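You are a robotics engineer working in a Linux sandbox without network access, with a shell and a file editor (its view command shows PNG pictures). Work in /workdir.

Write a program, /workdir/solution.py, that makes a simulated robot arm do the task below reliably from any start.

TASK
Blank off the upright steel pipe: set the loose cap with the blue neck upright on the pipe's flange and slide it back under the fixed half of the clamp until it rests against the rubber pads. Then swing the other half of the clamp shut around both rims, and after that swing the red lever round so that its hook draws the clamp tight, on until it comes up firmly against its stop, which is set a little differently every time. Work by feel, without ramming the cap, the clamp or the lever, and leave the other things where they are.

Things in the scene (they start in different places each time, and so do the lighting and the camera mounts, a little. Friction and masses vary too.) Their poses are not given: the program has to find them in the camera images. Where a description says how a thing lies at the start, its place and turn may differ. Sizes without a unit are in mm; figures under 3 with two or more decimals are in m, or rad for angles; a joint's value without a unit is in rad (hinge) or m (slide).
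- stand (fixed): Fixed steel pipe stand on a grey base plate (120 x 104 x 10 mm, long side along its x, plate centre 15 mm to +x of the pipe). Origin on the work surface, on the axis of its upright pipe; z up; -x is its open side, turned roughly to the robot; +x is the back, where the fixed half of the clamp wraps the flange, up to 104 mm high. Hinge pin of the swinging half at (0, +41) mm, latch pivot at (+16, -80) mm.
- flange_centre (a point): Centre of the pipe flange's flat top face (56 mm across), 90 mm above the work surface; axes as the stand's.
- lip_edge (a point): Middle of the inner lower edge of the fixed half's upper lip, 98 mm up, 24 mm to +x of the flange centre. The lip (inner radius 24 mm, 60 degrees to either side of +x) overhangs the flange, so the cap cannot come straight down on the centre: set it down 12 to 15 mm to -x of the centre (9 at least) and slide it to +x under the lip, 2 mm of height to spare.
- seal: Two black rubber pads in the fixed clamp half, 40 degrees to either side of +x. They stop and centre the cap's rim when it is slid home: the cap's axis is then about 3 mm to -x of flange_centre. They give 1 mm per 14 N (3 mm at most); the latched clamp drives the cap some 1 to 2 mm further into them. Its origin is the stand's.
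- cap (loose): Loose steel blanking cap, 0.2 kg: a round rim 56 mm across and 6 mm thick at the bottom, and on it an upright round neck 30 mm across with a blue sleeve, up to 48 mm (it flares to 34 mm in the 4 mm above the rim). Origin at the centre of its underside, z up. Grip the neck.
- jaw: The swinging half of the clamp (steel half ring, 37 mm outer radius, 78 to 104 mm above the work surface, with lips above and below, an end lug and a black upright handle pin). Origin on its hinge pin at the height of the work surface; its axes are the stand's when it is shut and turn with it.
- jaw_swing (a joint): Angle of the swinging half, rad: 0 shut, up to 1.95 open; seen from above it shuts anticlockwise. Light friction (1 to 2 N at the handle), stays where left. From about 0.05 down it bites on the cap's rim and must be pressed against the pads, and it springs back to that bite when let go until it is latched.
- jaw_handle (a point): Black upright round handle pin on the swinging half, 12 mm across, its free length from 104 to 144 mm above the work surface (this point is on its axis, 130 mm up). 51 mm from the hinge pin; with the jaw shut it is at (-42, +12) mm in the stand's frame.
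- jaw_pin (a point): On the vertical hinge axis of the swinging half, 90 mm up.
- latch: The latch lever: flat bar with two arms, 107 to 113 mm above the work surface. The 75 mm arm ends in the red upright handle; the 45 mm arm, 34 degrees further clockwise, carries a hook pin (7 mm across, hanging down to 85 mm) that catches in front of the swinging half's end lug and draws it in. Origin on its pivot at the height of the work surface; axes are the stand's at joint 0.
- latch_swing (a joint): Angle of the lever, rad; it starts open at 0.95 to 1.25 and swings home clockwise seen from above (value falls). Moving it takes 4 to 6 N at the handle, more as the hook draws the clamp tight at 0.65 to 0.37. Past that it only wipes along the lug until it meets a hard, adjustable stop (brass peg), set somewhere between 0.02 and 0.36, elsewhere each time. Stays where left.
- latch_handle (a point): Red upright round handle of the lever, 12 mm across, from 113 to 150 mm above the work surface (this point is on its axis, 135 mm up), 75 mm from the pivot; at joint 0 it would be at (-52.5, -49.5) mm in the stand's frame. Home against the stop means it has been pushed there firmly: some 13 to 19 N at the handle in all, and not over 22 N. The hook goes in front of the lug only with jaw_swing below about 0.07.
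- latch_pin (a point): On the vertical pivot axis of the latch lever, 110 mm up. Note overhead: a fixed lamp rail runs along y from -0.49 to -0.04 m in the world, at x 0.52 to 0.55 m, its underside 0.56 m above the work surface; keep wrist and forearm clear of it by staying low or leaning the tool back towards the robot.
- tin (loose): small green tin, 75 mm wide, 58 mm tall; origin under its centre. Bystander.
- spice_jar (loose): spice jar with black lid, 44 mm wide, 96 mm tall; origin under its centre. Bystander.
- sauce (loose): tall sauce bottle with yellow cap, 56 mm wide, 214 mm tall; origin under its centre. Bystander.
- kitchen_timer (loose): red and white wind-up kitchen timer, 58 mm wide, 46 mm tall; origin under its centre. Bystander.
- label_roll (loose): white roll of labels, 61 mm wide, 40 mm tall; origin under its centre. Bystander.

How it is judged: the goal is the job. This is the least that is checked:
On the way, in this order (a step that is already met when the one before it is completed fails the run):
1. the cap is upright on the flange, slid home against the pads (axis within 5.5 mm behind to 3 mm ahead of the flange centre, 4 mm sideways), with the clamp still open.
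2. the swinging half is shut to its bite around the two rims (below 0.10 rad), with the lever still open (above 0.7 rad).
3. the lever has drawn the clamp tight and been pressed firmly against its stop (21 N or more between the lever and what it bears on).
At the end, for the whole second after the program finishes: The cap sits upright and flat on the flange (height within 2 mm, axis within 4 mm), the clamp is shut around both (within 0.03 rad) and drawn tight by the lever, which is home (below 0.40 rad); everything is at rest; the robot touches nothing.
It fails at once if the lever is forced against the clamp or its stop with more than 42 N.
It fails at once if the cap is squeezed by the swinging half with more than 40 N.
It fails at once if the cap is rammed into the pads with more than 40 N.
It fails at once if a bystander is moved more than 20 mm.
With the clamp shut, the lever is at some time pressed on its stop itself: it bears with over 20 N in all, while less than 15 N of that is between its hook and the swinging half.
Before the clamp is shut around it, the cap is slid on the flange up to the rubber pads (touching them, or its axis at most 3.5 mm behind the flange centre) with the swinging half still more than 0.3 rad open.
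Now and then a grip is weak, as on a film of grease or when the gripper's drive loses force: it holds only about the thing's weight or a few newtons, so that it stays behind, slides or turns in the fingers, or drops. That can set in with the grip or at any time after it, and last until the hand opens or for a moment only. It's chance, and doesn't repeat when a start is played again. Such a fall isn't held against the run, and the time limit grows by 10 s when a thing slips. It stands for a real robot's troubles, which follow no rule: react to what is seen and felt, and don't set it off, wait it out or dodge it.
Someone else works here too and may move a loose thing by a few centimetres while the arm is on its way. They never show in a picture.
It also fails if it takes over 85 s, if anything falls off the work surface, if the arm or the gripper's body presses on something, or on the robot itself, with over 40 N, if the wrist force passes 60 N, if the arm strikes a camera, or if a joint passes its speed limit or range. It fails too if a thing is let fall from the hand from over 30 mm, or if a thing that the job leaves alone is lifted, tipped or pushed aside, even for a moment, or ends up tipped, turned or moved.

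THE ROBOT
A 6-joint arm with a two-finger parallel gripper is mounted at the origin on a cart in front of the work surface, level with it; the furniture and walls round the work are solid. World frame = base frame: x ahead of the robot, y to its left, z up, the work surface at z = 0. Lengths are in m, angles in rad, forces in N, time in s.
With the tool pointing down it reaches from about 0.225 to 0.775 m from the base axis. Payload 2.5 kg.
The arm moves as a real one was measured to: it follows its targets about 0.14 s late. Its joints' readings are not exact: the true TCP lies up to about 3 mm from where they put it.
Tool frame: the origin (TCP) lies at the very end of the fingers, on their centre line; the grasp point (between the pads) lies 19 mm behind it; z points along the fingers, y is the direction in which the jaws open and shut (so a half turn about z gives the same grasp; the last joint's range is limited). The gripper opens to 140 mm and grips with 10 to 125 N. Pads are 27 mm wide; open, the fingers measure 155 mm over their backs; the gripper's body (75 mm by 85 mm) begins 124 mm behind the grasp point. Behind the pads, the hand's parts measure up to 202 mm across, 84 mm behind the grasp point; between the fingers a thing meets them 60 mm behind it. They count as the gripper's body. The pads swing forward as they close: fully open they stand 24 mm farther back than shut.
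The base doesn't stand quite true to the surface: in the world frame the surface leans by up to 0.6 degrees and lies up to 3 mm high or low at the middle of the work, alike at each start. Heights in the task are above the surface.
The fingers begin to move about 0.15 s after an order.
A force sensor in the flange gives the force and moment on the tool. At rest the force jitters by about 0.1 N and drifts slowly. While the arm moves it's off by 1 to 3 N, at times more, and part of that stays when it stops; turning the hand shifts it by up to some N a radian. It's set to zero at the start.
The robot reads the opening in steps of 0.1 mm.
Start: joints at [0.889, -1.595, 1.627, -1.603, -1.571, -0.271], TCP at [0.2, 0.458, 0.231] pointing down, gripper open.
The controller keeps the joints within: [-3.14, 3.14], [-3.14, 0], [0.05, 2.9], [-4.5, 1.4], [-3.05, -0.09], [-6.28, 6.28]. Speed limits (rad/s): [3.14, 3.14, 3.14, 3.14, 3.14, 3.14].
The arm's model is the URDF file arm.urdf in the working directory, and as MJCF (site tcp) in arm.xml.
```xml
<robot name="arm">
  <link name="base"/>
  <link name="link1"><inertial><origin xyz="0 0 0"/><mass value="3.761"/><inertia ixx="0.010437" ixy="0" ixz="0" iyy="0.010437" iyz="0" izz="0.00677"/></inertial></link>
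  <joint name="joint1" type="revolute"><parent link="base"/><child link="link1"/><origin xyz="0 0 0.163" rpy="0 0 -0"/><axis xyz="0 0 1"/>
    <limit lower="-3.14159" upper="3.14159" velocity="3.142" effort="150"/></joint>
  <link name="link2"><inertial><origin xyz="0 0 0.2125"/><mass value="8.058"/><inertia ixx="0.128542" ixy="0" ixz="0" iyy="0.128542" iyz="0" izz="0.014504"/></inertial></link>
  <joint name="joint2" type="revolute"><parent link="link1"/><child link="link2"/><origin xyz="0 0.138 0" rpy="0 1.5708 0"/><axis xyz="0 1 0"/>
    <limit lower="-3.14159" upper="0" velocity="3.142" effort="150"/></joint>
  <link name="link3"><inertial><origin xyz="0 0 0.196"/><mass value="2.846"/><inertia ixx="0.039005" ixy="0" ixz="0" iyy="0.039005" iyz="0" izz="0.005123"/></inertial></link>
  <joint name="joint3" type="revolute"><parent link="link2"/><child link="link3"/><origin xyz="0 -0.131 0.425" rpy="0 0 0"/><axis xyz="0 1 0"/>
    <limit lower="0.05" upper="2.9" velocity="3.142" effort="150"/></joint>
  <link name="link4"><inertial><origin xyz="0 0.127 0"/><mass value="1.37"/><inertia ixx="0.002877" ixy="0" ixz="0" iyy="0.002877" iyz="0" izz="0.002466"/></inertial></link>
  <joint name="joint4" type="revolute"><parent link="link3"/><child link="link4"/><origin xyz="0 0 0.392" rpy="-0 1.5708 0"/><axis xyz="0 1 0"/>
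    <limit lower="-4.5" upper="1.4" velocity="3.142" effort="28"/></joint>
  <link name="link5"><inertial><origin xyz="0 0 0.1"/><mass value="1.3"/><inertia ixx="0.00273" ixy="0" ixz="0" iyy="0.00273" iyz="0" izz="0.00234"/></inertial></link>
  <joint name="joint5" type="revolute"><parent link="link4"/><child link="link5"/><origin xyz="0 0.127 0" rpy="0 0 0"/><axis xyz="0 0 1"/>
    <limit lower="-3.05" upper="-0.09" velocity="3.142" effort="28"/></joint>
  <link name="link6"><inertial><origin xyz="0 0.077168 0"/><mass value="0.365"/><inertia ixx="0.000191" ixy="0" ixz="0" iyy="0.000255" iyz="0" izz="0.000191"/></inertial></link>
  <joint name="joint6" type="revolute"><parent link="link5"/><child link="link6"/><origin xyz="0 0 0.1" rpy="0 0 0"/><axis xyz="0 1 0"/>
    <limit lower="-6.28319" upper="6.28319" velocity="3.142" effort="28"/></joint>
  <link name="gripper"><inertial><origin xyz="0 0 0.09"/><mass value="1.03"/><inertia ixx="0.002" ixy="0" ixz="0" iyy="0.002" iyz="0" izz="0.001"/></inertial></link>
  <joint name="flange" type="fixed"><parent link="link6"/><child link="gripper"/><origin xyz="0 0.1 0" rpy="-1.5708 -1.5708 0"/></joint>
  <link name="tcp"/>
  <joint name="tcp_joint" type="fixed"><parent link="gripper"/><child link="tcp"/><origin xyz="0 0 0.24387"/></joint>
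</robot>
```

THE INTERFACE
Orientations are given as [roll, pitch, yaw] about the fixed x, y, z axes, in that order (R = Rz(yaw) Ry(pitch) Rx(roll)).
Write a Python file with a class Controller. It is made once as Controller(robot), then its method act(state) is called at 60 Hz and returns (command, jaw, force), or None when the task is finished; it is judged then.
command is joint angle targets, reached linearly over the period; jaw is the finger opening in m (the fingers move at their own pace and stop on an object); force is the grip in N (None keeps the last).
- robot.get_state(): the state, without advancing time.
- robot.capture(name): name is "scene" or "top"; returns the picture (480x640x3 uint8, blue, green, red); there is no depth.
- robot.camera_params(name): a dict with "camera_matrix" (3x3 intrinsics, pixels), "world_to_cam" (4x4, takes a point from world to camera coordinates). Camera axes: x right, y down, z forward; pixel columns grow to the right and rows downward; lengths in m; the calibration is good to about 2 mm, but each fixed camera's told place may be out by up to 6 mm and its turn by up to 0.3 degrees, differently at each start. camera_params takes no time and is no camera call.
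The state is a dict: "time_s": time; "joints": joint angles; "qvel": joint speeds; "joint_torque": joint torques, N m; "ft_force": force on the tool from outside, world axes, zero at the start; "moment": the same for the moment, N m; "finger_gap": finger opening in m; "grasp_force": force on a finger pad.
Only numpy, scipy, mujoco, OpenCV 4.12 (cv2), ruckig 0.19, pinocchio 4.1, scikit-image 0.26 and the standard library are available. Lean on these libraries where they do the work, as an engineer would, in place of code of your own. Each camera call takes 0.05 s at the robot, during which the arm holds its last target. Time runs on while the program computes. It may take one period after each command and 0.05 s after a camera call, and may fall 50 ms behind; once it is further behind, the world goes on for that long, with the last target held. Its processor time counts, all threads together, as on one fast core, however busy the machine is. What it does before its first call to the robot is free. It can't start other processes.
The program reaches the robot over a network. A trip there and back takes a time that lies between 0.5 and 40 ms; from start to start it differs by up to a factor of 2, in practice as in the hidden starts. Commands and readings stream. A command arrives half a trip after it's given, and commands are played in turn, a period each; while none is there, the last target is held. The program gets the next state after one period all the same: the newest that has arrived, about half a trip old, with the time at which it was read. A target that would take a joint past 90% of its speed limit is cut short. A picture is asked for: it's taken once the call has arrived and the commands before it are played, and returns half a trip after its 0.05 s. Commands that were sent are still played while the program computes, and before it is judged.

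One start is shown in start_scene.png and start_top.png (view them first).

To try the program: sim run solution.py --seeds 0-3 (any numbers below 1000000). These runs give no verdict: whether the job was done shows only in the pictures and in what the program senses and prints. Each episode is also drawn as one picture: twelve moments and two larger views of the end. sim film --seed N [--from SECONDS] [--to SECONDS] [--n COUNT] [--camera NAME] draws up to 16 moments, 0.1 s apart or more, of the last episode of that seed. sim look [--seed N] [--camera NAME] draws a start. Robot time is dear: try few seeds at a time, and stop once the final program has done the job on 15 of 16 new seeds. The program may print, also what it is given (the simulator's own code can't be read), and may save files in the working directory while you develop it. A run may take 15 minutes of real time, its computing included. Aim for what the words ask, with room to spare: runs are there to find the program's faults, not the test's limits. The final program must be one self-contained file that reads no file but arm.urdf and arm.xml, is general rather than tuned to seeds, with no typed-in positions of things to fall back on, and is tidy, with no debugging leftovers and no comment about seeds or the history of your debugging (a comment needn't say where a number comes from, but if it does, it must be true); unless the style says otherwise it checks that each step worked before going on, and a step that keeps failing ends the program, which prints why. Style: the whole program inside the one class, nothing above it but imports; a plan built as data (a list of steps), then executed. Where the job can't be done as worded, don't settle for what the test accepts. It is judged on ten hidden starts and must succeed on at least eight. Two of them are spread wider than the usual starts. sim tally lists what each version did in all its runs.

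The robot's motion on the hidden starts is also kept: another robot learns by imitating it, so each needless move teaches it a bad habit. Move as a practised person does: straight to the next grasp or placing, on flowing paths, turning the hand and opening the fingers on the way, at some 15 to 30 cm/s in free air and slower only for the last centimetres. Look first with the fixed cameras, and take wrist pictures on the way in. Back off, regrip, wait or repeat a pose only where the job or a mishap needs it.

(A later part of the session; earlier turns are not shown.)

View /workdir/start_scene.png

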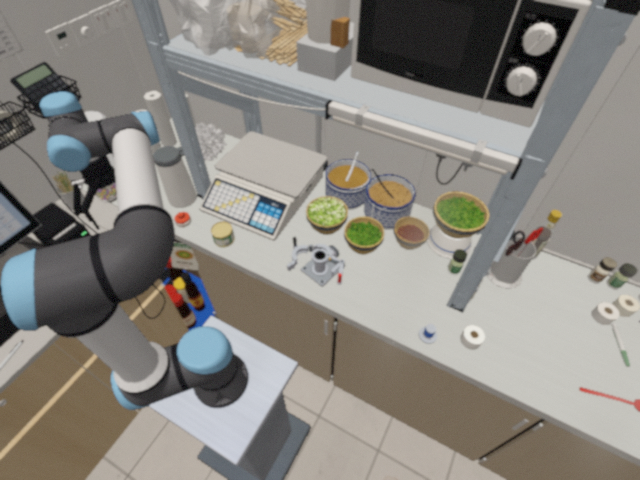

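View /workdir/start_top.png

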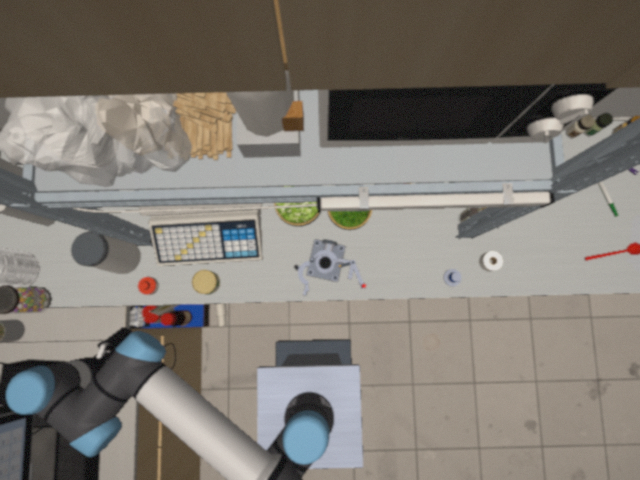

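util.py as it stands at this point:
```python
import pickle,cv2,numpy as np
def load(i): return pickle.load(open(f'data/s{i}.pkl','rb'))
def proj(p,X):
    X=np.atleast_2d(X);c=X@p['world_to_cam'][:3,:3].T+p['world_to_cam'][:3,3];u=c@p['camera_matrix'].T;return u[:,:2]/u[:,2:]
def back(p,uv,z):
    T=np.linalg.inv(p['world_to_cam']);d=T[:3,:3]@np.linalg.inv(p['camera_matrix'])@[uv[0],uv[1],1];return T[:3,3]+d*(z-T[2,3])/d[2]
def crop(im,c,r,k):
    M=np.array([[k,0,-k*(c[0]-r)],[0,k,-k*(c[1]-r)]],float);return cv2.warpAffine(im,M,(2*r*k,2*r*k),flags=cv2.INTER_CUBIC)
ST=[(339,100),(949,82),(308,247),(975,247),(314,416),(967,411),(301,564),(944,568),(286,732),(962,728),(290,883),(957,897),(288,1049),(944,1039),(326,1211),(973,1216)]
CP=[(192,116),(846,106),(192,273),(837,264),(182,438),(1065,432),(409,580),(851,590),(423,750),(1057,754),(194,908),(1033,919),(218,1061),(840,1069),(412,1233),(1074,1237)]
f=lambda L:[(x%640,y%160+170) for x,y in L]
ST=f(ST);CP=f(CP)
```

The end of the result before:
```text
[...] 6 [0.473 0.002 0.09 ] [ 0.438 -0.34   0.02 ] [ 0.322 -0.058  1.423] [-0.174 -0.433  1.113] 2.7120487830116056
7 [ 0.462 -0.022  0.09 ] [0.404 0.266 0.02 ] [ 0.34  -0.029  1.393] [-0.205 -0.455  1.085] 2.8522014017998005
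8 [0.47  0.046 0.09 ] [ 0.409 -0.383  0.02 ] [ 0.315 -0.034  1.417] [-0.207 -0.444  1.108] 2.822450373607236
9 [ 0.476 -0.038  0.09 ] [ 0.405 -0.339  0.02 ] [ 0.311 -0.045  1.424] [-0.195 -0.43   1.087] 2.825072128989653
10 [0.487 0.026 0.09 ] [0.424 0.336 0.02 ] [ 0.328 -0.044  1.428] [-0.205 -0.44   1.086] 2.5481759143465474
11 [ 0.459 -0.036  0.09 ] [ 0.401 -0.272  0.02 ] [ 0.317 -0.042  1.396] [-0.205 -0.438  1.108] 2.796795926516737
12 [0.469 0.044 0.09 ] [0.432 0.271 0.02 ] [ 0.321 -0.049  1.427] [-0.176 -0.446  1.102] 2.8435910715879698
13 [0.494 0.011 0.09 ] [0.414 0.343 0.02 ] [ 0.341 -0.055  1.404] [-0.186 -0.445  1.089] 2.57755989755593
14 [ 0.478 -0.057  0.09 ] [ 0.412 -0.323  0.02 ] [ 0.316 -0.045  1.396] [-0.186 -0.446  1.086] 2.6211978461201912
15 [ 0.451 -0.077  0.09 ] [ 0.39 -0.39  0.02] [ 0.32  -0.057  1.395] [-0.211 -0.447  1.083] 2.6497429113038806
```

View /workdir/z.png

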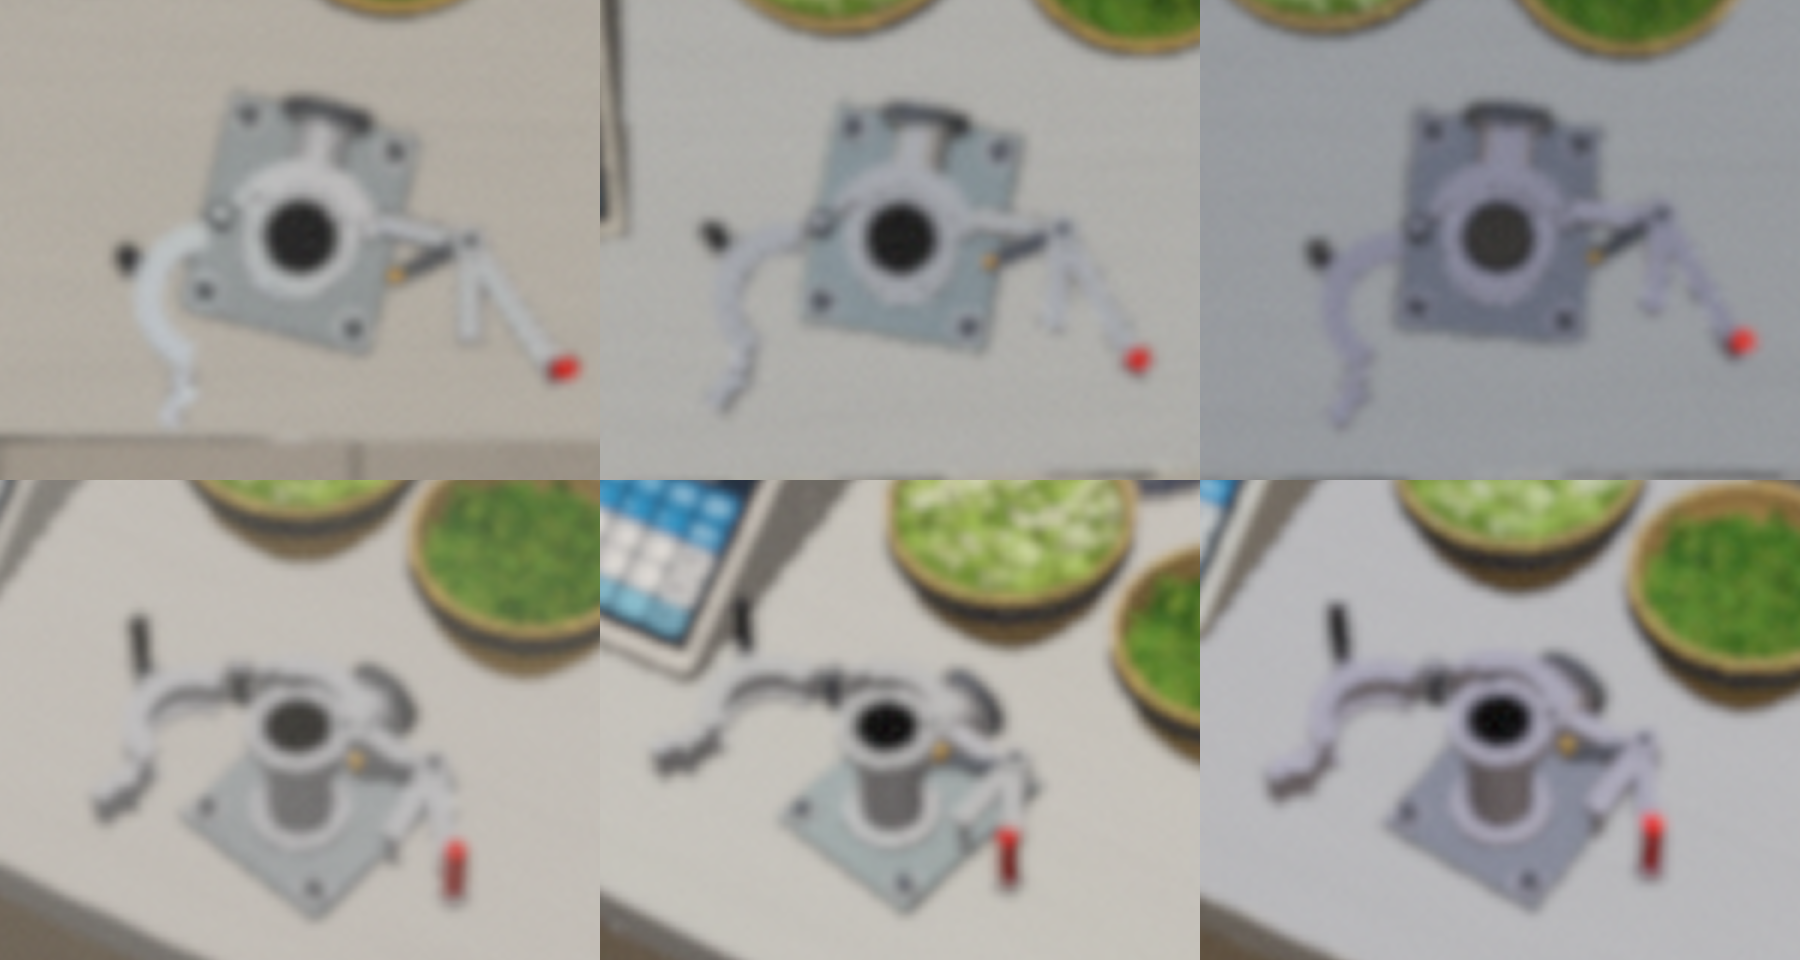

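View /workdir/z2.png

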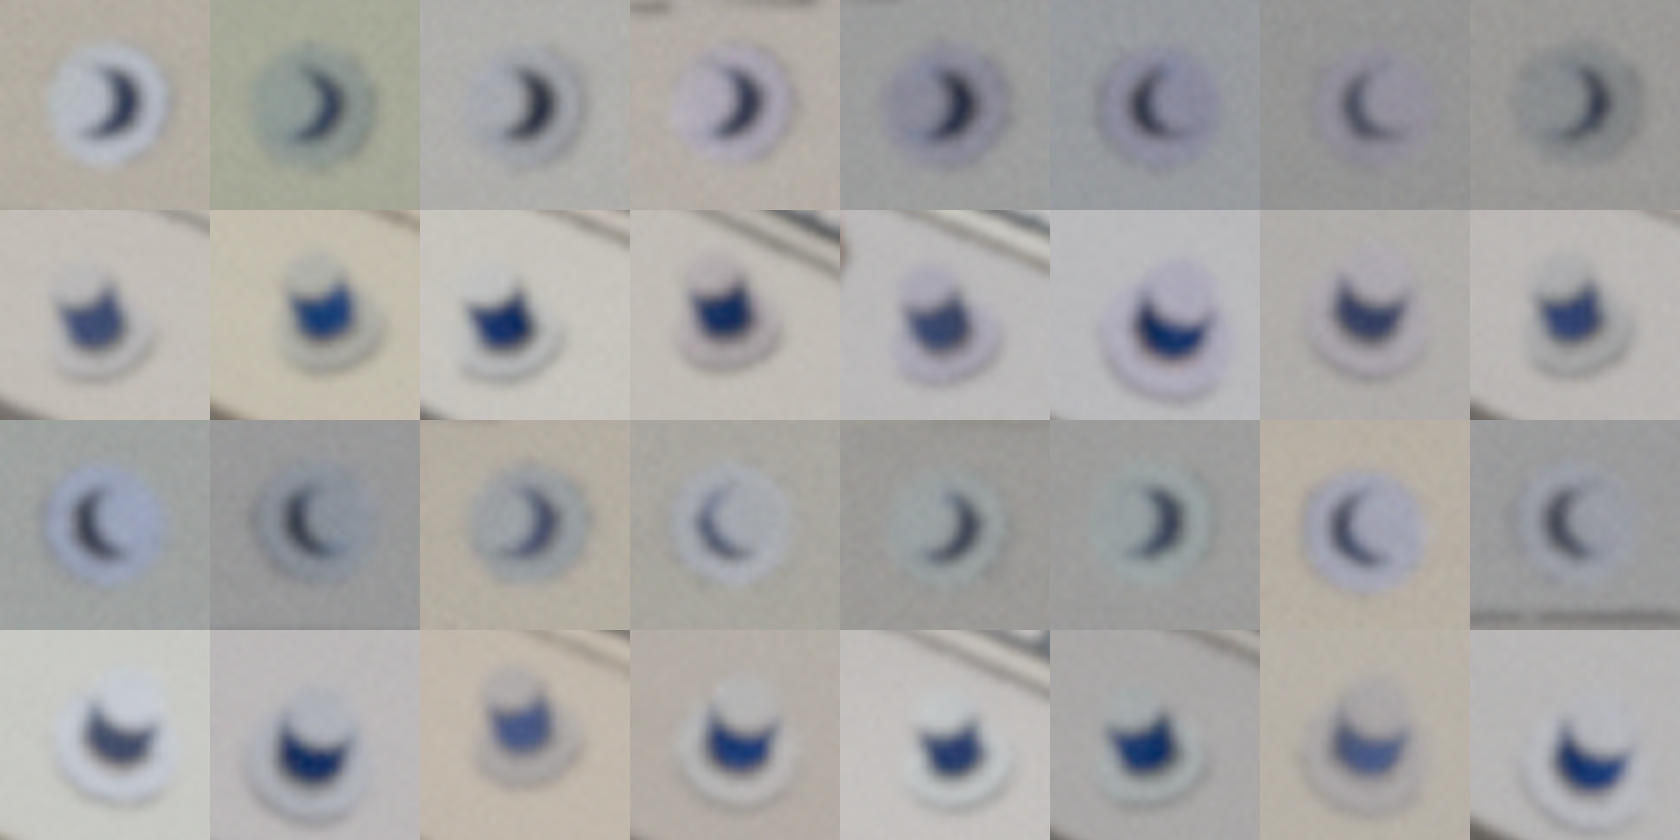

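```bash
cd /workdir; cat > meas.py <<'E'
from util import *
from scipy.optimize import least_squares
np.set_printoptions(precision=1,suppress=True,linewidth=200)
def rays(p,c,r):
    u0,v0=np.round(c).astype(int);u,v=np.meshgrid(np.arange(u0-r,u0+r+1),np.arange(v0-r,v0+r+1))
    T=np.linalg.inv(p['world_to_cam']);d=np.stack([u,v,np.ones_like(u)],-1)@(T[:3,:3]@np.linalg.inv(p['camera_matrix'])).T
    b=d[...,:2]/d[...,2:];return u,v,T[:2,3]-b*T[2,3],b
def cov(a,b,c,r,z0,z1):
    z=np.clip(((c-a)*b).sum(-1)/(b*b).sum(-1),z0,z1);return np.clip(.5+(r-np.linalg.norm(a+b*z[...,None]-c,axis=-1))/.0035,0,1)
def res(im,R,c,L,s):
    u,v,a,b=R;M=np.zeros(u.shape+(max(l[3] for l in L)+1,));M[...,0]=1
    for r,z0,z1,k in L:
        m=cov(a,b,c,r,z0,z1);M*=1-m[...,None];M[...,k]+=m
    M=cv2.GaussianBlur(M,(9,9),s).reshape(u.size,-1);y=im[v,u].reshape(-1,3)
    return (y-M@np.linalg.lstsq(M,y,rcond=None)[0]).ravel()
def rect(im,p,c,z,h=.15,s=.0005):
    g=np.arange(h,-h,-s);X,Y=np.meshgrid(g,g,indexing='ij');uv=proj(p,np.c_[X.ravel()+c[0],Y.ravel()+c[1],np.full(X.size,z)]).reshape(*X.shape,2).astype(np.float32)
    return cv2.remap(im,uv,None,cv2.INTER_CUBIC)
if __name__=='__main__':
  for i in range(16):
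    d=load(i);S=back(d['top_p'],ST[i],.09);C=back(d['top_p'],CP[i],.02);o=[]
    for n in('top','scene'):
        im=np.mean(d[n],0);p=d[n+'_p'];R=rays(p,proj(p,C)[0],12)
        f=lambda x:res(im,R,x[:2]/1e3,[(.028,0,.006,3),(.028,.006,.006,1),(.015,x[2]/1e3,x[3]/1e3,2),(.015,x[3]/1e3,.048,1)],x[4])
        o.append(least_squares(f,[*C[:2]*1e3,11,45,1],diff_step=1e-4).x)
        R=rays(p,proj(p,S)[0],8)
        f=lambda x:res(im,R,x[:2]/1e3,[(x[2]/1e3,.09,.09,1)],x[3])
        o.append(least_squares(f,[*S[:2]*1e3,17,1]).x)
    print(i,*o, 'diff',o[2][:2]-o[0][:2],o[3][:2]-o[1][:2])
    # blobs
    im=np.mean(d['top'],0).astype(np.float32);p=d['top_p'];c=o[1][:2]/1e3
    g=rect(im,p,c,.013).mean(-1);dog=cv2.GaussianBlur(g,(0,0),12)-cv2.GaussianBlur(g,(0,0),4)
    best=max((sum(dog[int(300-2*(x*np.cos(a)-y*np.sin(a))),int(300-2*(x*np.sin(a)+y*np.cos(a)))] for x in(-32,62) for y in(-40,40)),a) for a in np.arange(-.7,.7,.01))
    a=best[1];P=[]
    for x in(-32,62):
      for y in(-40,40):
        r,q=int(300-2*(x*np.cos(a)-y*np.sin(a))),int(300-2*(x*np.sin(a)+y*np.cos(a)));w=dog[r-12:r+13,q-12:q+13];k=np.unravel_index(w.argmax(),w.shape)
        P.append(complex(300-(r-12+k[0]),300-(q-12+k[1]))/2)
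    P=np.array(P);a=np.angle(P[2]+P[3]-P[0]-P[1]+(P[1]+P[3]-P[0]-P[2])/1j);P=P*np.exp(-1j*a)
    g=rect(im,p,c,.113);ye=cv2.GaussianBlur(g[...,2]-g[...,0],(0,0),4)[260:400,330:440];k=np.unravel_index(ye.argmax(),ye.shape);pg=complex(40-k[0],-30-k[1])/2*np.exp(-1j*a)-(16-80j)
    print('    yaw %.2f'%a,P,'peg r %.1f ang %.3f'%(abs(pg),np.angle(pg)-np.radians(122)))
E
python3 meas.py
```

```text
0 [407.5 368.3   5.1  44.6   0.9] [452.9 -90.6  17.9   0.9] [402.8 370.7   7.4  44.2   1.1] [447.1 -91.   16.5   0.7] diff [-4.6  2.3] [-5.8 -0.4]
    yaw -0.24 [-33.3-40.2j -32.7+40.3j  63.5-39.8j  63.6+40.6j] peg r 40.3 ang 0.126
1 [410.4 310.8  20.   36.5   1.2] [473.2 -15.8  17.8   0.9] [416.9 306.4   9.   42.6   1.2] [479.3 -21.9  15.5   0.7] diff [ 6.5 -4.3] [ 6.1 -6.2]
    yaw 0.23 [-33.3-39.5j -33.8+40.2j  64. -40.5j  63.7+40.2j] peg r 39.8 ang -0.102
2 [410.7 371.9  12.4  31.9   1.4] [475.2  -8.1  17.7   0.9] [403.9 376.6   6.8  42.2   1.1] [467.   -3.3  15.6   0.7] diff [-6.9  4.6] [-8.2  4.7]
    yaw -0.20 [-33.2-40.j  -32.7+40.3j  63.9-40.5j  63.2+40.5j] peg r 39.6 ang 0.036
3 [428.4 348.5  44.5  21.9   2.5] [470.1 -90.3  18.4   0.8] [430.6 357.    5.9  41.7   1.1] [469.6 -85.6  15.5   0.7] diff [2.1 8.4] [-0.5  4.7]
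    yaw 0.04 [-32.8-41.1j -33.3+40.j   63.3-40.8j  63.8+39.8j] peg r 39.7 ang 0.063
4 [420.5 382.9  10.6  43.2   1.1] [467.9 -33.6  18.2   0.9] [417.  380.    7.1  43.7   1. ] [466.6 -38.   16.6   0.7] diff [-3.4 -2.9] [-1.3 -4.4]
    yaw -0.21 [-32.8-39.9j -32.7+40.j   62.9-40.1j  62.9+40.2j] peg r 39.7 ang 0.116
5 [ 402.2 -386.2   22.    39.9    1.1] [468.9 -68.1  18.3   0.7] [ 403.5 -387.8   11.9   43.     1. ] [467.  -68.4  15.6   0.7] diff [ 1.4 -1.6] [-1.9 -0.3]
    yaw -0.11 [-33.2-40.5j -32.7+40.1j  64. -40.6j  63.9+40.4j] peg r 39.5 ang 0.097
6 [ 438.8 -348.5   15.1   28.     1.2] [474.6   0.8  18.7   0.8] [ 445.9 -339.6    7.5   43.     1.1] [481.    9.6  16.2   0.6] diff [7.1 8.8] [6.5 8.8]
    yaw -0.06 [-33.2-40.5j -33.4+39.6j  63.5-40.9j  63.3+39.7j] peg r 39.7 ang 0.097
7 [405.6 268.2  21.   35.7   1.2] [462.1 -21.9  18.5   0.8] [406.6 270.9   8.3  43.9   1.1] [460.7 -21.5  16.3   0.7] diff [1.  2.7] [-1.4  0.4]
    yaw -0.13 [-33. -40.2j -33.1+40.j   64. -40.9j  63.7+40.3j] peg r 39.9 ang 0.107
8 [ 410.4 -386.6   13.5   37.3    1.2] [472.6  45.5  18.2   0.7] [ 416.9 -387.4    9.5   43.     1.1] [477.1  43.3  16.1   0.1] diff [ 6.5 -0.8] [ 4.5 -2.2]
    yaw 0.15 [-33.2-40.6j -33. +40.2j  63.8-40.7j  63.5+40.2j] peg r 39.8 ang -0.059
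9 [ 408.1 -343.1   16.    34.7    1.2] [478.4 -37.5  18.5   0.8] [ 402.6 -339.3    6.4   39.7    1.1] [470.7 -34.4  16.1   0.8] diff [-5.5  3.9] [-7.6  3.1]
    yaw 0.13 [-32.7-40.5j -32.9+40.3j  63.7-40.4j  64. +40.3j] peg r 39.7 ang -0.025
10 [425.2 338.2  19.8  40.4   1.2] [487.9  27.   18.2   0.9] [430.5 343.6  10.4  44.2   1. ] [492.8  30.   16.6   0.7] diff [5.3 5.3] [4.9 2.9]
    yaw -0.18 [-32.5-39.9j -32.7+40.8j  63.1-40.j   63.3+40.8j] peg r 39.8 ang -0.006
11 [ 402.7 -274.6   -1.2   36.8    0.9] [460.  -35.5  17.3   1. ] [ 403.2 -273.5    9.5   45.     1. ] [459.4 -36.8  15.7   0.6] diff [0.4 1. ] [-0.6 -1.2]
    yaw -0.24 [-32.9-40.4j -33. +40.4j  62.8-40.3j  63.2+40.6j] peg r 39.3 ang 0.062
12 [432.4 274.   11.1  36.2   1.1] [469.5  46.1  18.3   0.8] [431.8 267.    6.2  39.2   1.1] [467.2  38.1  15.8   0.7] diff [-0.6 -6.9] [-2.3 -8.1]
    yaw -0.16 [-32.6-39.7j -32.8+39.8j  63.2-39.9j  63.4+40.1j] peg r 39.9 ang 0.100
13 [416.2 350.3   1.3  42.3   0.9] [494.6  11.3  18.6   0.8] [408.5 345.5   9.8  43.2   1. ] [486.6   7.7  15.9   0.8] diff [-7.6 -4.8] [-8.1 -3.6]
    yaw -0.12 [-33. -40.2j -32.5+40.4j  63.7-40.2j  63.6+40.8j] peg r 39.8 ang 0.013
14 [ 411.3 -325.5   20.2   35.5    1.2] [479.2 -58.2  17.9   1. ] [ 412.3 -324.7   11.4   44.6    1.1] [481.5 -57.6  16.9   0.6] diff [1.  0.7] [2.3 0.6]
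    yaw 0.18 [-33.4-40.1j -32.7+40.6j  64.2-40.4j  62.9+40.2j] peg r 39.7 ang 0.089
15 [ 392.5 -396.    -0.2   40.8    1. ] [452.1 -76.6  18.6   0.7] [ 387.9 -398.9    8.7   41.4    1.1] [447.  -82.7  15.7   0.8] diff [-4.6 -2.9] [-5.2 -6.1]
    yaw -0.23 [-33.7-40.3j -33.5+39.9j  62.9-40.2j  63.4+40.6j] peg r 39.0 ang -0.007
```

```bash
cd /workdir; sed -i 's/im=np.mean(d\[n\],0);p=d/im=(np.mean(d[n],0)\/255)**2.2*255;p=d/' meas.py; python3 meas.py | grep -v yaw
python3 - <<'E'
from util import *
d=load(0)
cv2.imwrite('z.png',np.vstack([cv2.resize(d['top'][0][170:330,20:560],None,fx=3,fy=3,interpolation=cv2.INTER_CUBIC),cv2.resize(d['scene'][0][60:380,60:600],None,fx=3,fy=3,interpolation=cv2.INTER_CUBIC)]))
E
```

View /workdir/z.png

```text
0 [407.5 368.8  -0.7  47.3   0.9] [452.9 -90.6  19.1   0.7] [402.3 370.2   6.4  46.4   1. ] [447.3 -90.9  17.5   0.6] diff [-5.2  1.4] [-5.6 -0.3]
1 [410.2 310.9  22.1  30.8   1.4] [473.2 -15.8  19.    0.8] [416.6 306.1   6.6  45.    1.1] [479.3 -21.9  17.1   0.6] diff [ 6.4 -4.8] [ 6.2 -6.1]
2 [410.6 372.   16.5  26.8   1.5] [475.3  -8.1  19.1   0.8] [403.4 376.1   4.7  44.5   1. ] [466.9  -3.5  17.1   0.6] diff [-7.2  4.2] [-8.3  4.6]
3 [430.4 351.  733.9  21.1   1.7] [470.  -90.3  19.3   0.7] [422.8 347.1  23.3  48.    1.3] [469.7 -85.6  17.    0.5] diff [-7.6 -3.9] [-0.4  4.6]
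4 [420.4 382.6   9.5  45.1   1.2] [468.  -33.6  19.2   0.8] [416.8 379.6   6.2  45.7   1. ] [466.6 -37.9  17.6   0.6] diff [-3.6 -3. ] [-1.4 -4.3]
5 [ 402.1 -385.8   24.8   39.3    1.2] [468.9 -68.1  19.    0.7] [ 403.1 -387.9    9.8   46.3    0.9] [467.  -68.4  17.5   0.1] diff [ 1. -2.] [-2.  -0.3]
6 [ 438.8 -348.3   17.3   26.2    1.3] [474.6   1.   19.3   0.7] [ 445.6 -339.6    5.7   45.5    1.1] [481.    9.6  17.1   0.5] diff [6.8 8.6] [6.4 8.6]
7 [405.6 268.1  22.4  33.2   1.3] [462.1 -21.9  19.3   0.7] [406.2 270.3   7.5  46.    1.1] [460.7 -21.5  17.2   0.6] diff [0.6 2.2] [-1.5  0.4]
8 [ 410.4 -386.6   19.6   31.4    1.4] [472.7  45.6  19.1   0.7] [ 416.5 -387.4    7.6   45.4    1.1] [477.5  43.5  16.8   0.1] diff [ 6.2 -0.8] [ 4.8 -2. ]
9 [ 408.  -342.7   19.7   33.     1.4] [478.4 -37.4  19.3   0.7] [ 401.7 -339.4    4.4   44.1    1. ] [470.9 -34.3  17.5   0.6] diff [-6.3  3.3] [-7.5  3.1]
10 [425.1 338.1  21.2  39.6   1.3] [487.9  27.1  19.1   0.8] [430.2 343.3   8.9  45.5   0.9] [493.   30.   17.7   0.1] diff [5.1 5.3] [5.1 2.9]
11 [ 402.9 -273.9   12.2   31.6    1.1] [460.1 -35.6  18.8   0.7] [ 403.3 -273.5    6.3   47.4    0.9] [459.5 -36.6  16.8   0.6] diff [0.4 0.4] [-0.6 -1.1]
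12 [432.4 274.   17.1  26.8   1.3] [469.5  46.2  19.1   0.7] [430.3 265.3   6.2  44.    1. ] [467.3  38.1  17.    0.6] diff [-2.2 -8.7] [-2.2 -8. ]
13 [416.2 350.5  -2.3  44.9   0.9] [494.7  11.3  19.4   0.8] [408.1 344.9   7.7  46.5   0.9] [486.5   7.7  17.6   0.6] diff [-8.1 -5.6] [-8.2 -3.6]
14 [ 411.1 -325.3   22.7   33.2    1.3] [479.2 -58.   19.2   0.8] [ 412.4 -324.7    9.2   45.8    1. ] [481.5 -57.5  17.5   0.6] diff [1.3 0.6] [2.3 0.6]
15 [ 392.5 -396.8   -7.    40.8    1. ] [452.1 -76.6  19.1   0.7] [ 387.5 -398.9    6.3   44.3    0.9] [446.9 -82.7  17.3   0.6] diff [-5.  -2.1] [-5.2 -6. ]
```

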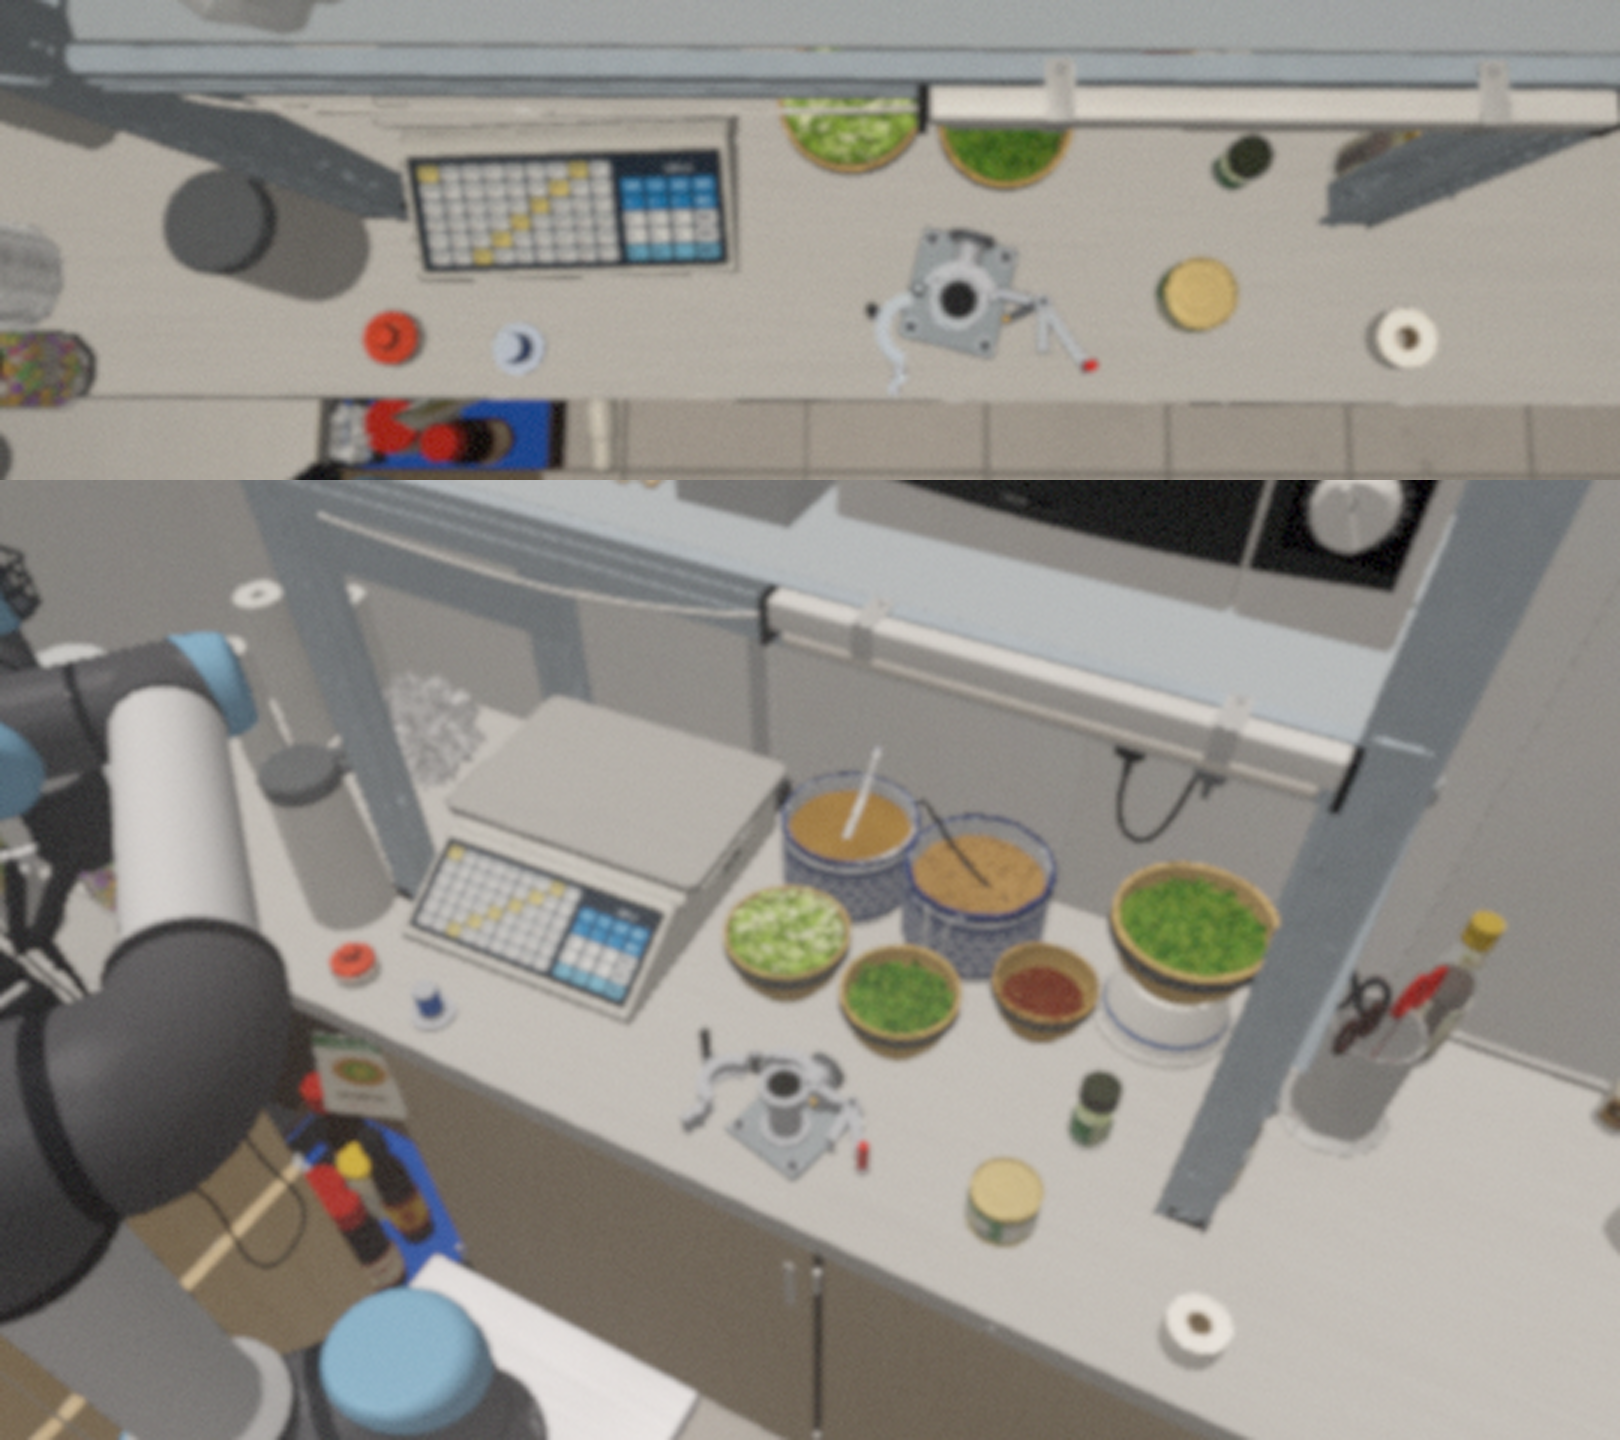

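```bash
cd /workdir; mkdir -p src; cat > src/a_head.py <<'E'
import cv2
import mujoco
import numpy as np
from scipy import ndimage
from scipy.interpolate import BSpline
from scipy.optimize import least_squares
from scipy.spatial.transform import Rotation


class Controller:
    """Caps the pipe, shuts the clamp and latches it.

    A hand pose is (x, y, z, yaw, lean): the TCP, the heading of the pads' faces
    (the jaws shut across it) and how far the tool leans back against that heading.
    Steps are generators that yield one pose per control period.
    """

    class Failed(Exception):
        """A step did not work; the text says why."""

    DT = 1 / 60
    CAMERAS = ("top", "scene")

    # The stand and its two swinging parts, in the stand's frame.
    FLANGE_Z = 0.090
    BOLTS = [(x, y, 0.013) for x in (-0.033, 0.063) for y in (-0.040, 0.040)]
    JAW = dict(pivot=(0.0, 0.041), arm=(-0.042, -0.029), opens=-1)
    LEVER = dict(pivot=(0.016, -0.080), arm=(-0.0685, 0.0305), opens=1)
    PEG = dict(pivot=(0.016, -0.080), arm=(-0.0140, 0.0375), opens=1)
    SEAT_X = -0.003

    # What the cameras see, as upright cylinders: (radius, bottom, top, colour number).
    BORE_SHAPE = [(0.0185, 0.0, 0.0, 1)]
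    CAP_SHAPE = [(0.028, 0.0, 0.006, 2), (0.015, 0.009, 0.045, 1), (0.0145, 0.045, 0.048, 2)]

E
cat > src/c_vision.py <<'E'
    # ------------------------------------------------------------------ geometry

    @staticmethod
    def turned(vector, angle):
        """A plane vector turned by an angle, or by each of an array of angles."""
        c, s = np.cos(angle), np.sin(angle)
        return np.stack([c * vector[0] - s * vector[1], s * vector[0] + c * vector[1]], -1)

    def on_arc(self, part, angle, centre, yaw):
        """Where the end of a part's arm is at a joint angle, for a given stand pose."""
        return centre + self.turned(part["pivot"], yaw) + self.turned(part["arm"], yaw + part["opens"] * angle)

    # -------------------------------------------------------------------- vision

    def picture(self, camera):
        return self.robot.capture(camera).astype(np.float32) / 255

    def project(self, camera, xy, z):
        """Pixels (column, row) of points xy at height z."""
        P = self.projection[camera]
        p = xy @ P[:, :2].T + P[:, 2] * z + P[:, 3]
        return p[..., :2] / p[..., 2:]

    def rays(self, camera, u, v):
        """Sight lines through pixels, as xy = foot + slope * z."""
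        P = self.projection[camera]
        inverse = np.linalg.inv(P[:, :3])
        eye = -inverse @ P[:, 3]
        direction = np.stack([u, v, np.ones_like(u)], -1) @ inverse.T
        slope = direction[..., :2] / direction[..., 2:]
        return eye[:2] - slope * eye[2], slope

    def sample(self, camera, response, xy, z):
        """Values of a one-channel picture at points xy at height z."""
        uv = self.project(camera, xy, z).astype(np.float32)
        grid = uv.reshape(len(uv), -1, 2)
        return cv2.remap(response, grid, None, cv2.INTER_LANCZOS4).reshape(uv.shape[:-1])

    @staticmethod
    def spots(channel, size):
        """Response to bright spots of about the given size in pixels."""
        return cv2.GaussianBlur(channel, (0, 0), size) - cv2.GaussianBlur(channel, (0, 0), 2 * size)

    def peaks(self, camera, response, z, low, high, count):
        """The strongest local maxima of a response within a rectangle at height z."""
        grid = np.stack(np.mgrid[low[0]:high[0]:0.003, low[1]:high[1]:0.003], -1)
        values = self.sample(camera, response, grid, z)
        is_peak = values == ndimage.maximum_filter(values, 7)
        return grid[is_peak][np.argsort(-values[is_peak])[:count]]

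    def fit_shape(self, camera, image, shape, xy, z, half):
        """Fits a stack of cylinders standing at height z to the picture around xy.

        Returns its place, the share of the patch's variance that it explains, and its colours.
        """
        u0, v0 = np.rint(self.project(camera, xy, z + shape[-1][2] / 2)).astype(int)
        v, u = np.mgrid[v0 - half:v0 + half + 1, u0 - half:u0 + half + 1]
        seen = image[v.clip(0, 479), u.clip(0, 639)].reshape(-1, 3) ** 2.2
        foot, slope = self.rays(camera, u, v)

        def render(place):
            cover = np.zeros(u.shape + (3,))
            cover[..., 0] = 1
            nearest = ((place - foot) * slope).sum(-1) / ((slope ** 2).sum(-1) + 1e-12)
            for radius, bottom, top, colour in shape:
                miss = foot + slope * nearest.clip(z + bottom, z + top)[..., None] - place
                inside = np.clip(0.5 + (radius - np.linalg.norm(miss, axis=-1)) / 0.0035, 0, 1)
                cover *= 1 - inside[..., None]
                cover[..., colour] += inside
            cover = cv2.GaussianBlur(cover, (7, 7), 0.85).reshape(-1, 3)
            colours = np.linalg.lstsq(cover, seen, rcond=None)[0]
            return (seen - cover @ colours).ravel(), colours

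        shift = least_squares(lambda d: render(xy + d / 500)[0], np.zeros(2), max_nfev=10, ftol=1e-3).x
        error, colours = render(xy + shift / 500)
        return xy + shift / 500, 1 - error @ error / ((seen - seen.mean(0)) ** 2).sum(), colours

    def find_cap(self, camera, image, low, high, z=0.0):
        """Where a camera sees the cap standing upright at height z within a rectangle, or None."""
        if camera == "scene":
            response = self.spots(image[..., 0] - image[..., 2], 2.5)
        else:
            response = self.spots(0.5 * image[..., 0] - image[..., 2], 1.5)
        best, best_match = None, 0.6
        for sleeve in self.peaks(camera, response, z + 0.027, low, high, 6):
            away = -self.rays(camera, *self.project(camera, sleeve, z))[1]
            guess = sleeve + 0.012 * away / np.linalg.norm(away)
            place, match, (_, blue, steel) = self.fit_shape(camera, image, self.CAP_SHAPE, guess, z, 9)
            if match > best_match and blue[2] < 0.4 * steel[2] and blue[0] > blue[2]:
                best, best_match = place, match
        return best

    def find_stand(self, images):
        """The stand's place as each camera sees it, and its yaw."""
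        darkness = -images["top"].mean(-1)
        dots = self.spots(darkness, 1.2)
        yaws = np.arange(-1.0, 1.0, 0.002)
        best = None
        for guess in self.peaks("top", self.spots(darkness, 3.5), self.FLANGE_Z, (0.3, -0.45), (0.65, 0.45), 10):
            centre, match, _ = self.fit_shape("top", images["top"], self.BORE_SHAPE, guess, self.FLANGE_Z, 8)
            bolts = np.array([self.sample("top", dots, centre + self.turned(b, yaws), b[2]) for b in self.BOLTS])
            pivot = self.sample("top", dots, centre + self.turned(self.LEVER["pivot"], yaws), 0.115)
            score = np.log(np.maximum(np.vstack([bolts, pivot]), 0.002)).mean(0)
            if match > 0.7 and score.max() > np.log(0.01) and (best is None or score.max() > best[0]):
                best = score.max(), centre, yaws[ndimage.gaussian_filter1d(score, 5).argmax()]
        if best is None:
            raise self.Failed("the stand is not to be seen")
        _, centre, yaw = best
        bore = self.spots(-images["scene"].mean(-1), 3.0)
        guess = self.peaks("scene", bore, self.FLANGE_Z, centre - 0.024, centre + 0.024, 1)[0]
        oblique = self.fit_shape("scene", images["scene"], self.BORE_SHAPE, guess, self.FLANGE_Z, 6)[0]
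        return {"top": centre, "scene": oblique}, yaw

    def find_angle(self, images, part, colour, heights, low, high):
        """The joint angle at which a part's pin, picked out by its colour weights, shows best."""
        angles = np.arange(low, high, 0.004)
        score = 0
        for camera, image in images.items():
            response = self.spots(image @ np.float32(colour), 1.3)
            places = self.on_arc(part, angles, self.stand_seen[camera], self.yaw)
            score = score + sum(self.sample(camera, response, places, z) for z in heights)
        return angles[ndimage.gaussian_filter1d(score, 3).argmax()]

E
cat > tv.py <<'E'
from util import *
import time,sys
exec(open('src/a_head.py').read()+open('src/c_vision.py').read())
np.set_printoptions(precision=1,suppress=True,linewidth=200)
for i in range(16):
    d=load(i);c=Controller();c.projection={n:d[n+'_p']['camera_matrix']@d[n+'_p']['world_to_cam'][:3] for n in c.CAMERAS}
    im={n:d[n][0].astype(np.float32)/255 for n in c.CAMERAS};t=time.process_time()
    c.stand_seen,c.yaw=c.find_stand(im)
    A=[[c.find_angle({n:im[n]},*a) for n in im] for a in((c.JAW,(-1,-1,-1),(.118,.128,.138),.3,2.1),(c.LEVER,(-1,-1,2),(.122,.133,.144),.7,1.5),(c.PEG,(-1,0,1),(.113,),-.1,.5))]
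    M=[];f=c.fit_shape
    def g(*a):
        r=f(*a);M.append(round(float(r[1]),2));return r
    c.fit_shape=g
    s=c.find_cap('scene',im['scene'],(.33,-.6),(.6,.6));tp=c.find_cap('top',im['top'],s-.07,s+.07)
    print(i,'yaw %.3f'%c.yaw,np.array2string(np.ravel(A),precision=2),s*1e3,(s-tp)*1e3,(c.stand_seen['scene']-c.stand_seen['top'])*1e3,M,'%.2f'%(time.process_time()-t))
E
OMP_NUM_THREADS=1 python3 tv.py
```

```text
0 yaw -0.244 [1.45 1.42 1.26 1.25 0.32 0.32] [401.8 369.2] [-5.5  1.5] [-5.7 -0.2] [0.11, 0.31, 0.97, 0.24, 0.25, 0.25, 0.79, 0.76, 0.91, 0.41, 0.45, 0.12] 0.16
1 yaw 0.226 [1.66 1.61 1.12 1.11 0.1  0.13] [415.7 304.9] [ 5.5 -5.6] [ 6.5 -6.1] [0.31, 0.98, 0.21, 0.39, 0.28, 0.23, 0.94, 0.2, 0.21, 0.2, 0.26, 0.23] 0.14
2 yaw -0.202 [1.8  1.76 1.09 1.08 0.24 0.24] [401.9 373.8] [-8.1  4. ] [-7.9  5. ] [0.11, 0.33, 0.96, 0.25, 0.23, 0.29, 0.64, 0.69, 0.92, 0.35, 0.81, 0.12] 0.15
3 yaw 0.040 [1.57 1.52 1.11 1.09 0.27 0.24] [428.1 353.9] [-1.3  2.5] [-0.3  4.8] [0.4, 0.27, 0.91, 0.2, 0.26, 0.24, 0.91, 0.32, 0.22, 0.21, 0.2, 0.25] 0.15
4 yaw -0.214 [1.51 1.46 1.1  1.1  0.32 0.3 ] [415.7 378.4] [-4.7 -3.8] [-1.1 -4.2] [0.23, 0.29, 0.23, 0.22, 0.97, 0.55, 0.96, 0.1, 0.14, 0.15, 0.03, 0.03] 0.15
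5 yaw -0.112 [1.74 1.72 1.03 1.03 0.3  0.27] [ 403.3 -387.9] [ 1.1 -1.2] [-1.7  0.1] [0.38, 0.28, 0.4, 0.22, 0.21, 0.98, 0.95, 0.51, 0.4, 0.44, 0.03, 0.73] 0.15
6 yaw -0.060 [1.52 1.42 0.99 0.98 0.3  0.28] [ 444.5 -339.8] [5.9 7.2] [6.8 8.9] [0.36, 0.3, 0.23, 0.25, 0.97, 0.53, 0.91, 0.22, 0.12, 0.02, 0.09, 0.02] 0.15
7 yaw -0.132 [1.52 1.49 1.1  1.07 0.31 0.3 ] [405.7 269.7] [0.4 1.7] [-0.7  0.7] [0.11, 0.29, 0.23, 0.22, 0.97, 0.57, 0.69, 0.93, 0.22, 0.45, 0.22, 0.66] 0.15
Traceback (most recent call last):
  File "/workdir/tv.py", line 14, in <module>
    s=c.find_cap('scene',im['scene'],(.33,-.6),(.6,.6));tp=c.find_cap('top',im['top'],s-.07,s+.07)
                                                                                      ~^~~~
TypeError: unsupported operand type(s) for -: 'NoneType' and 'float'
```

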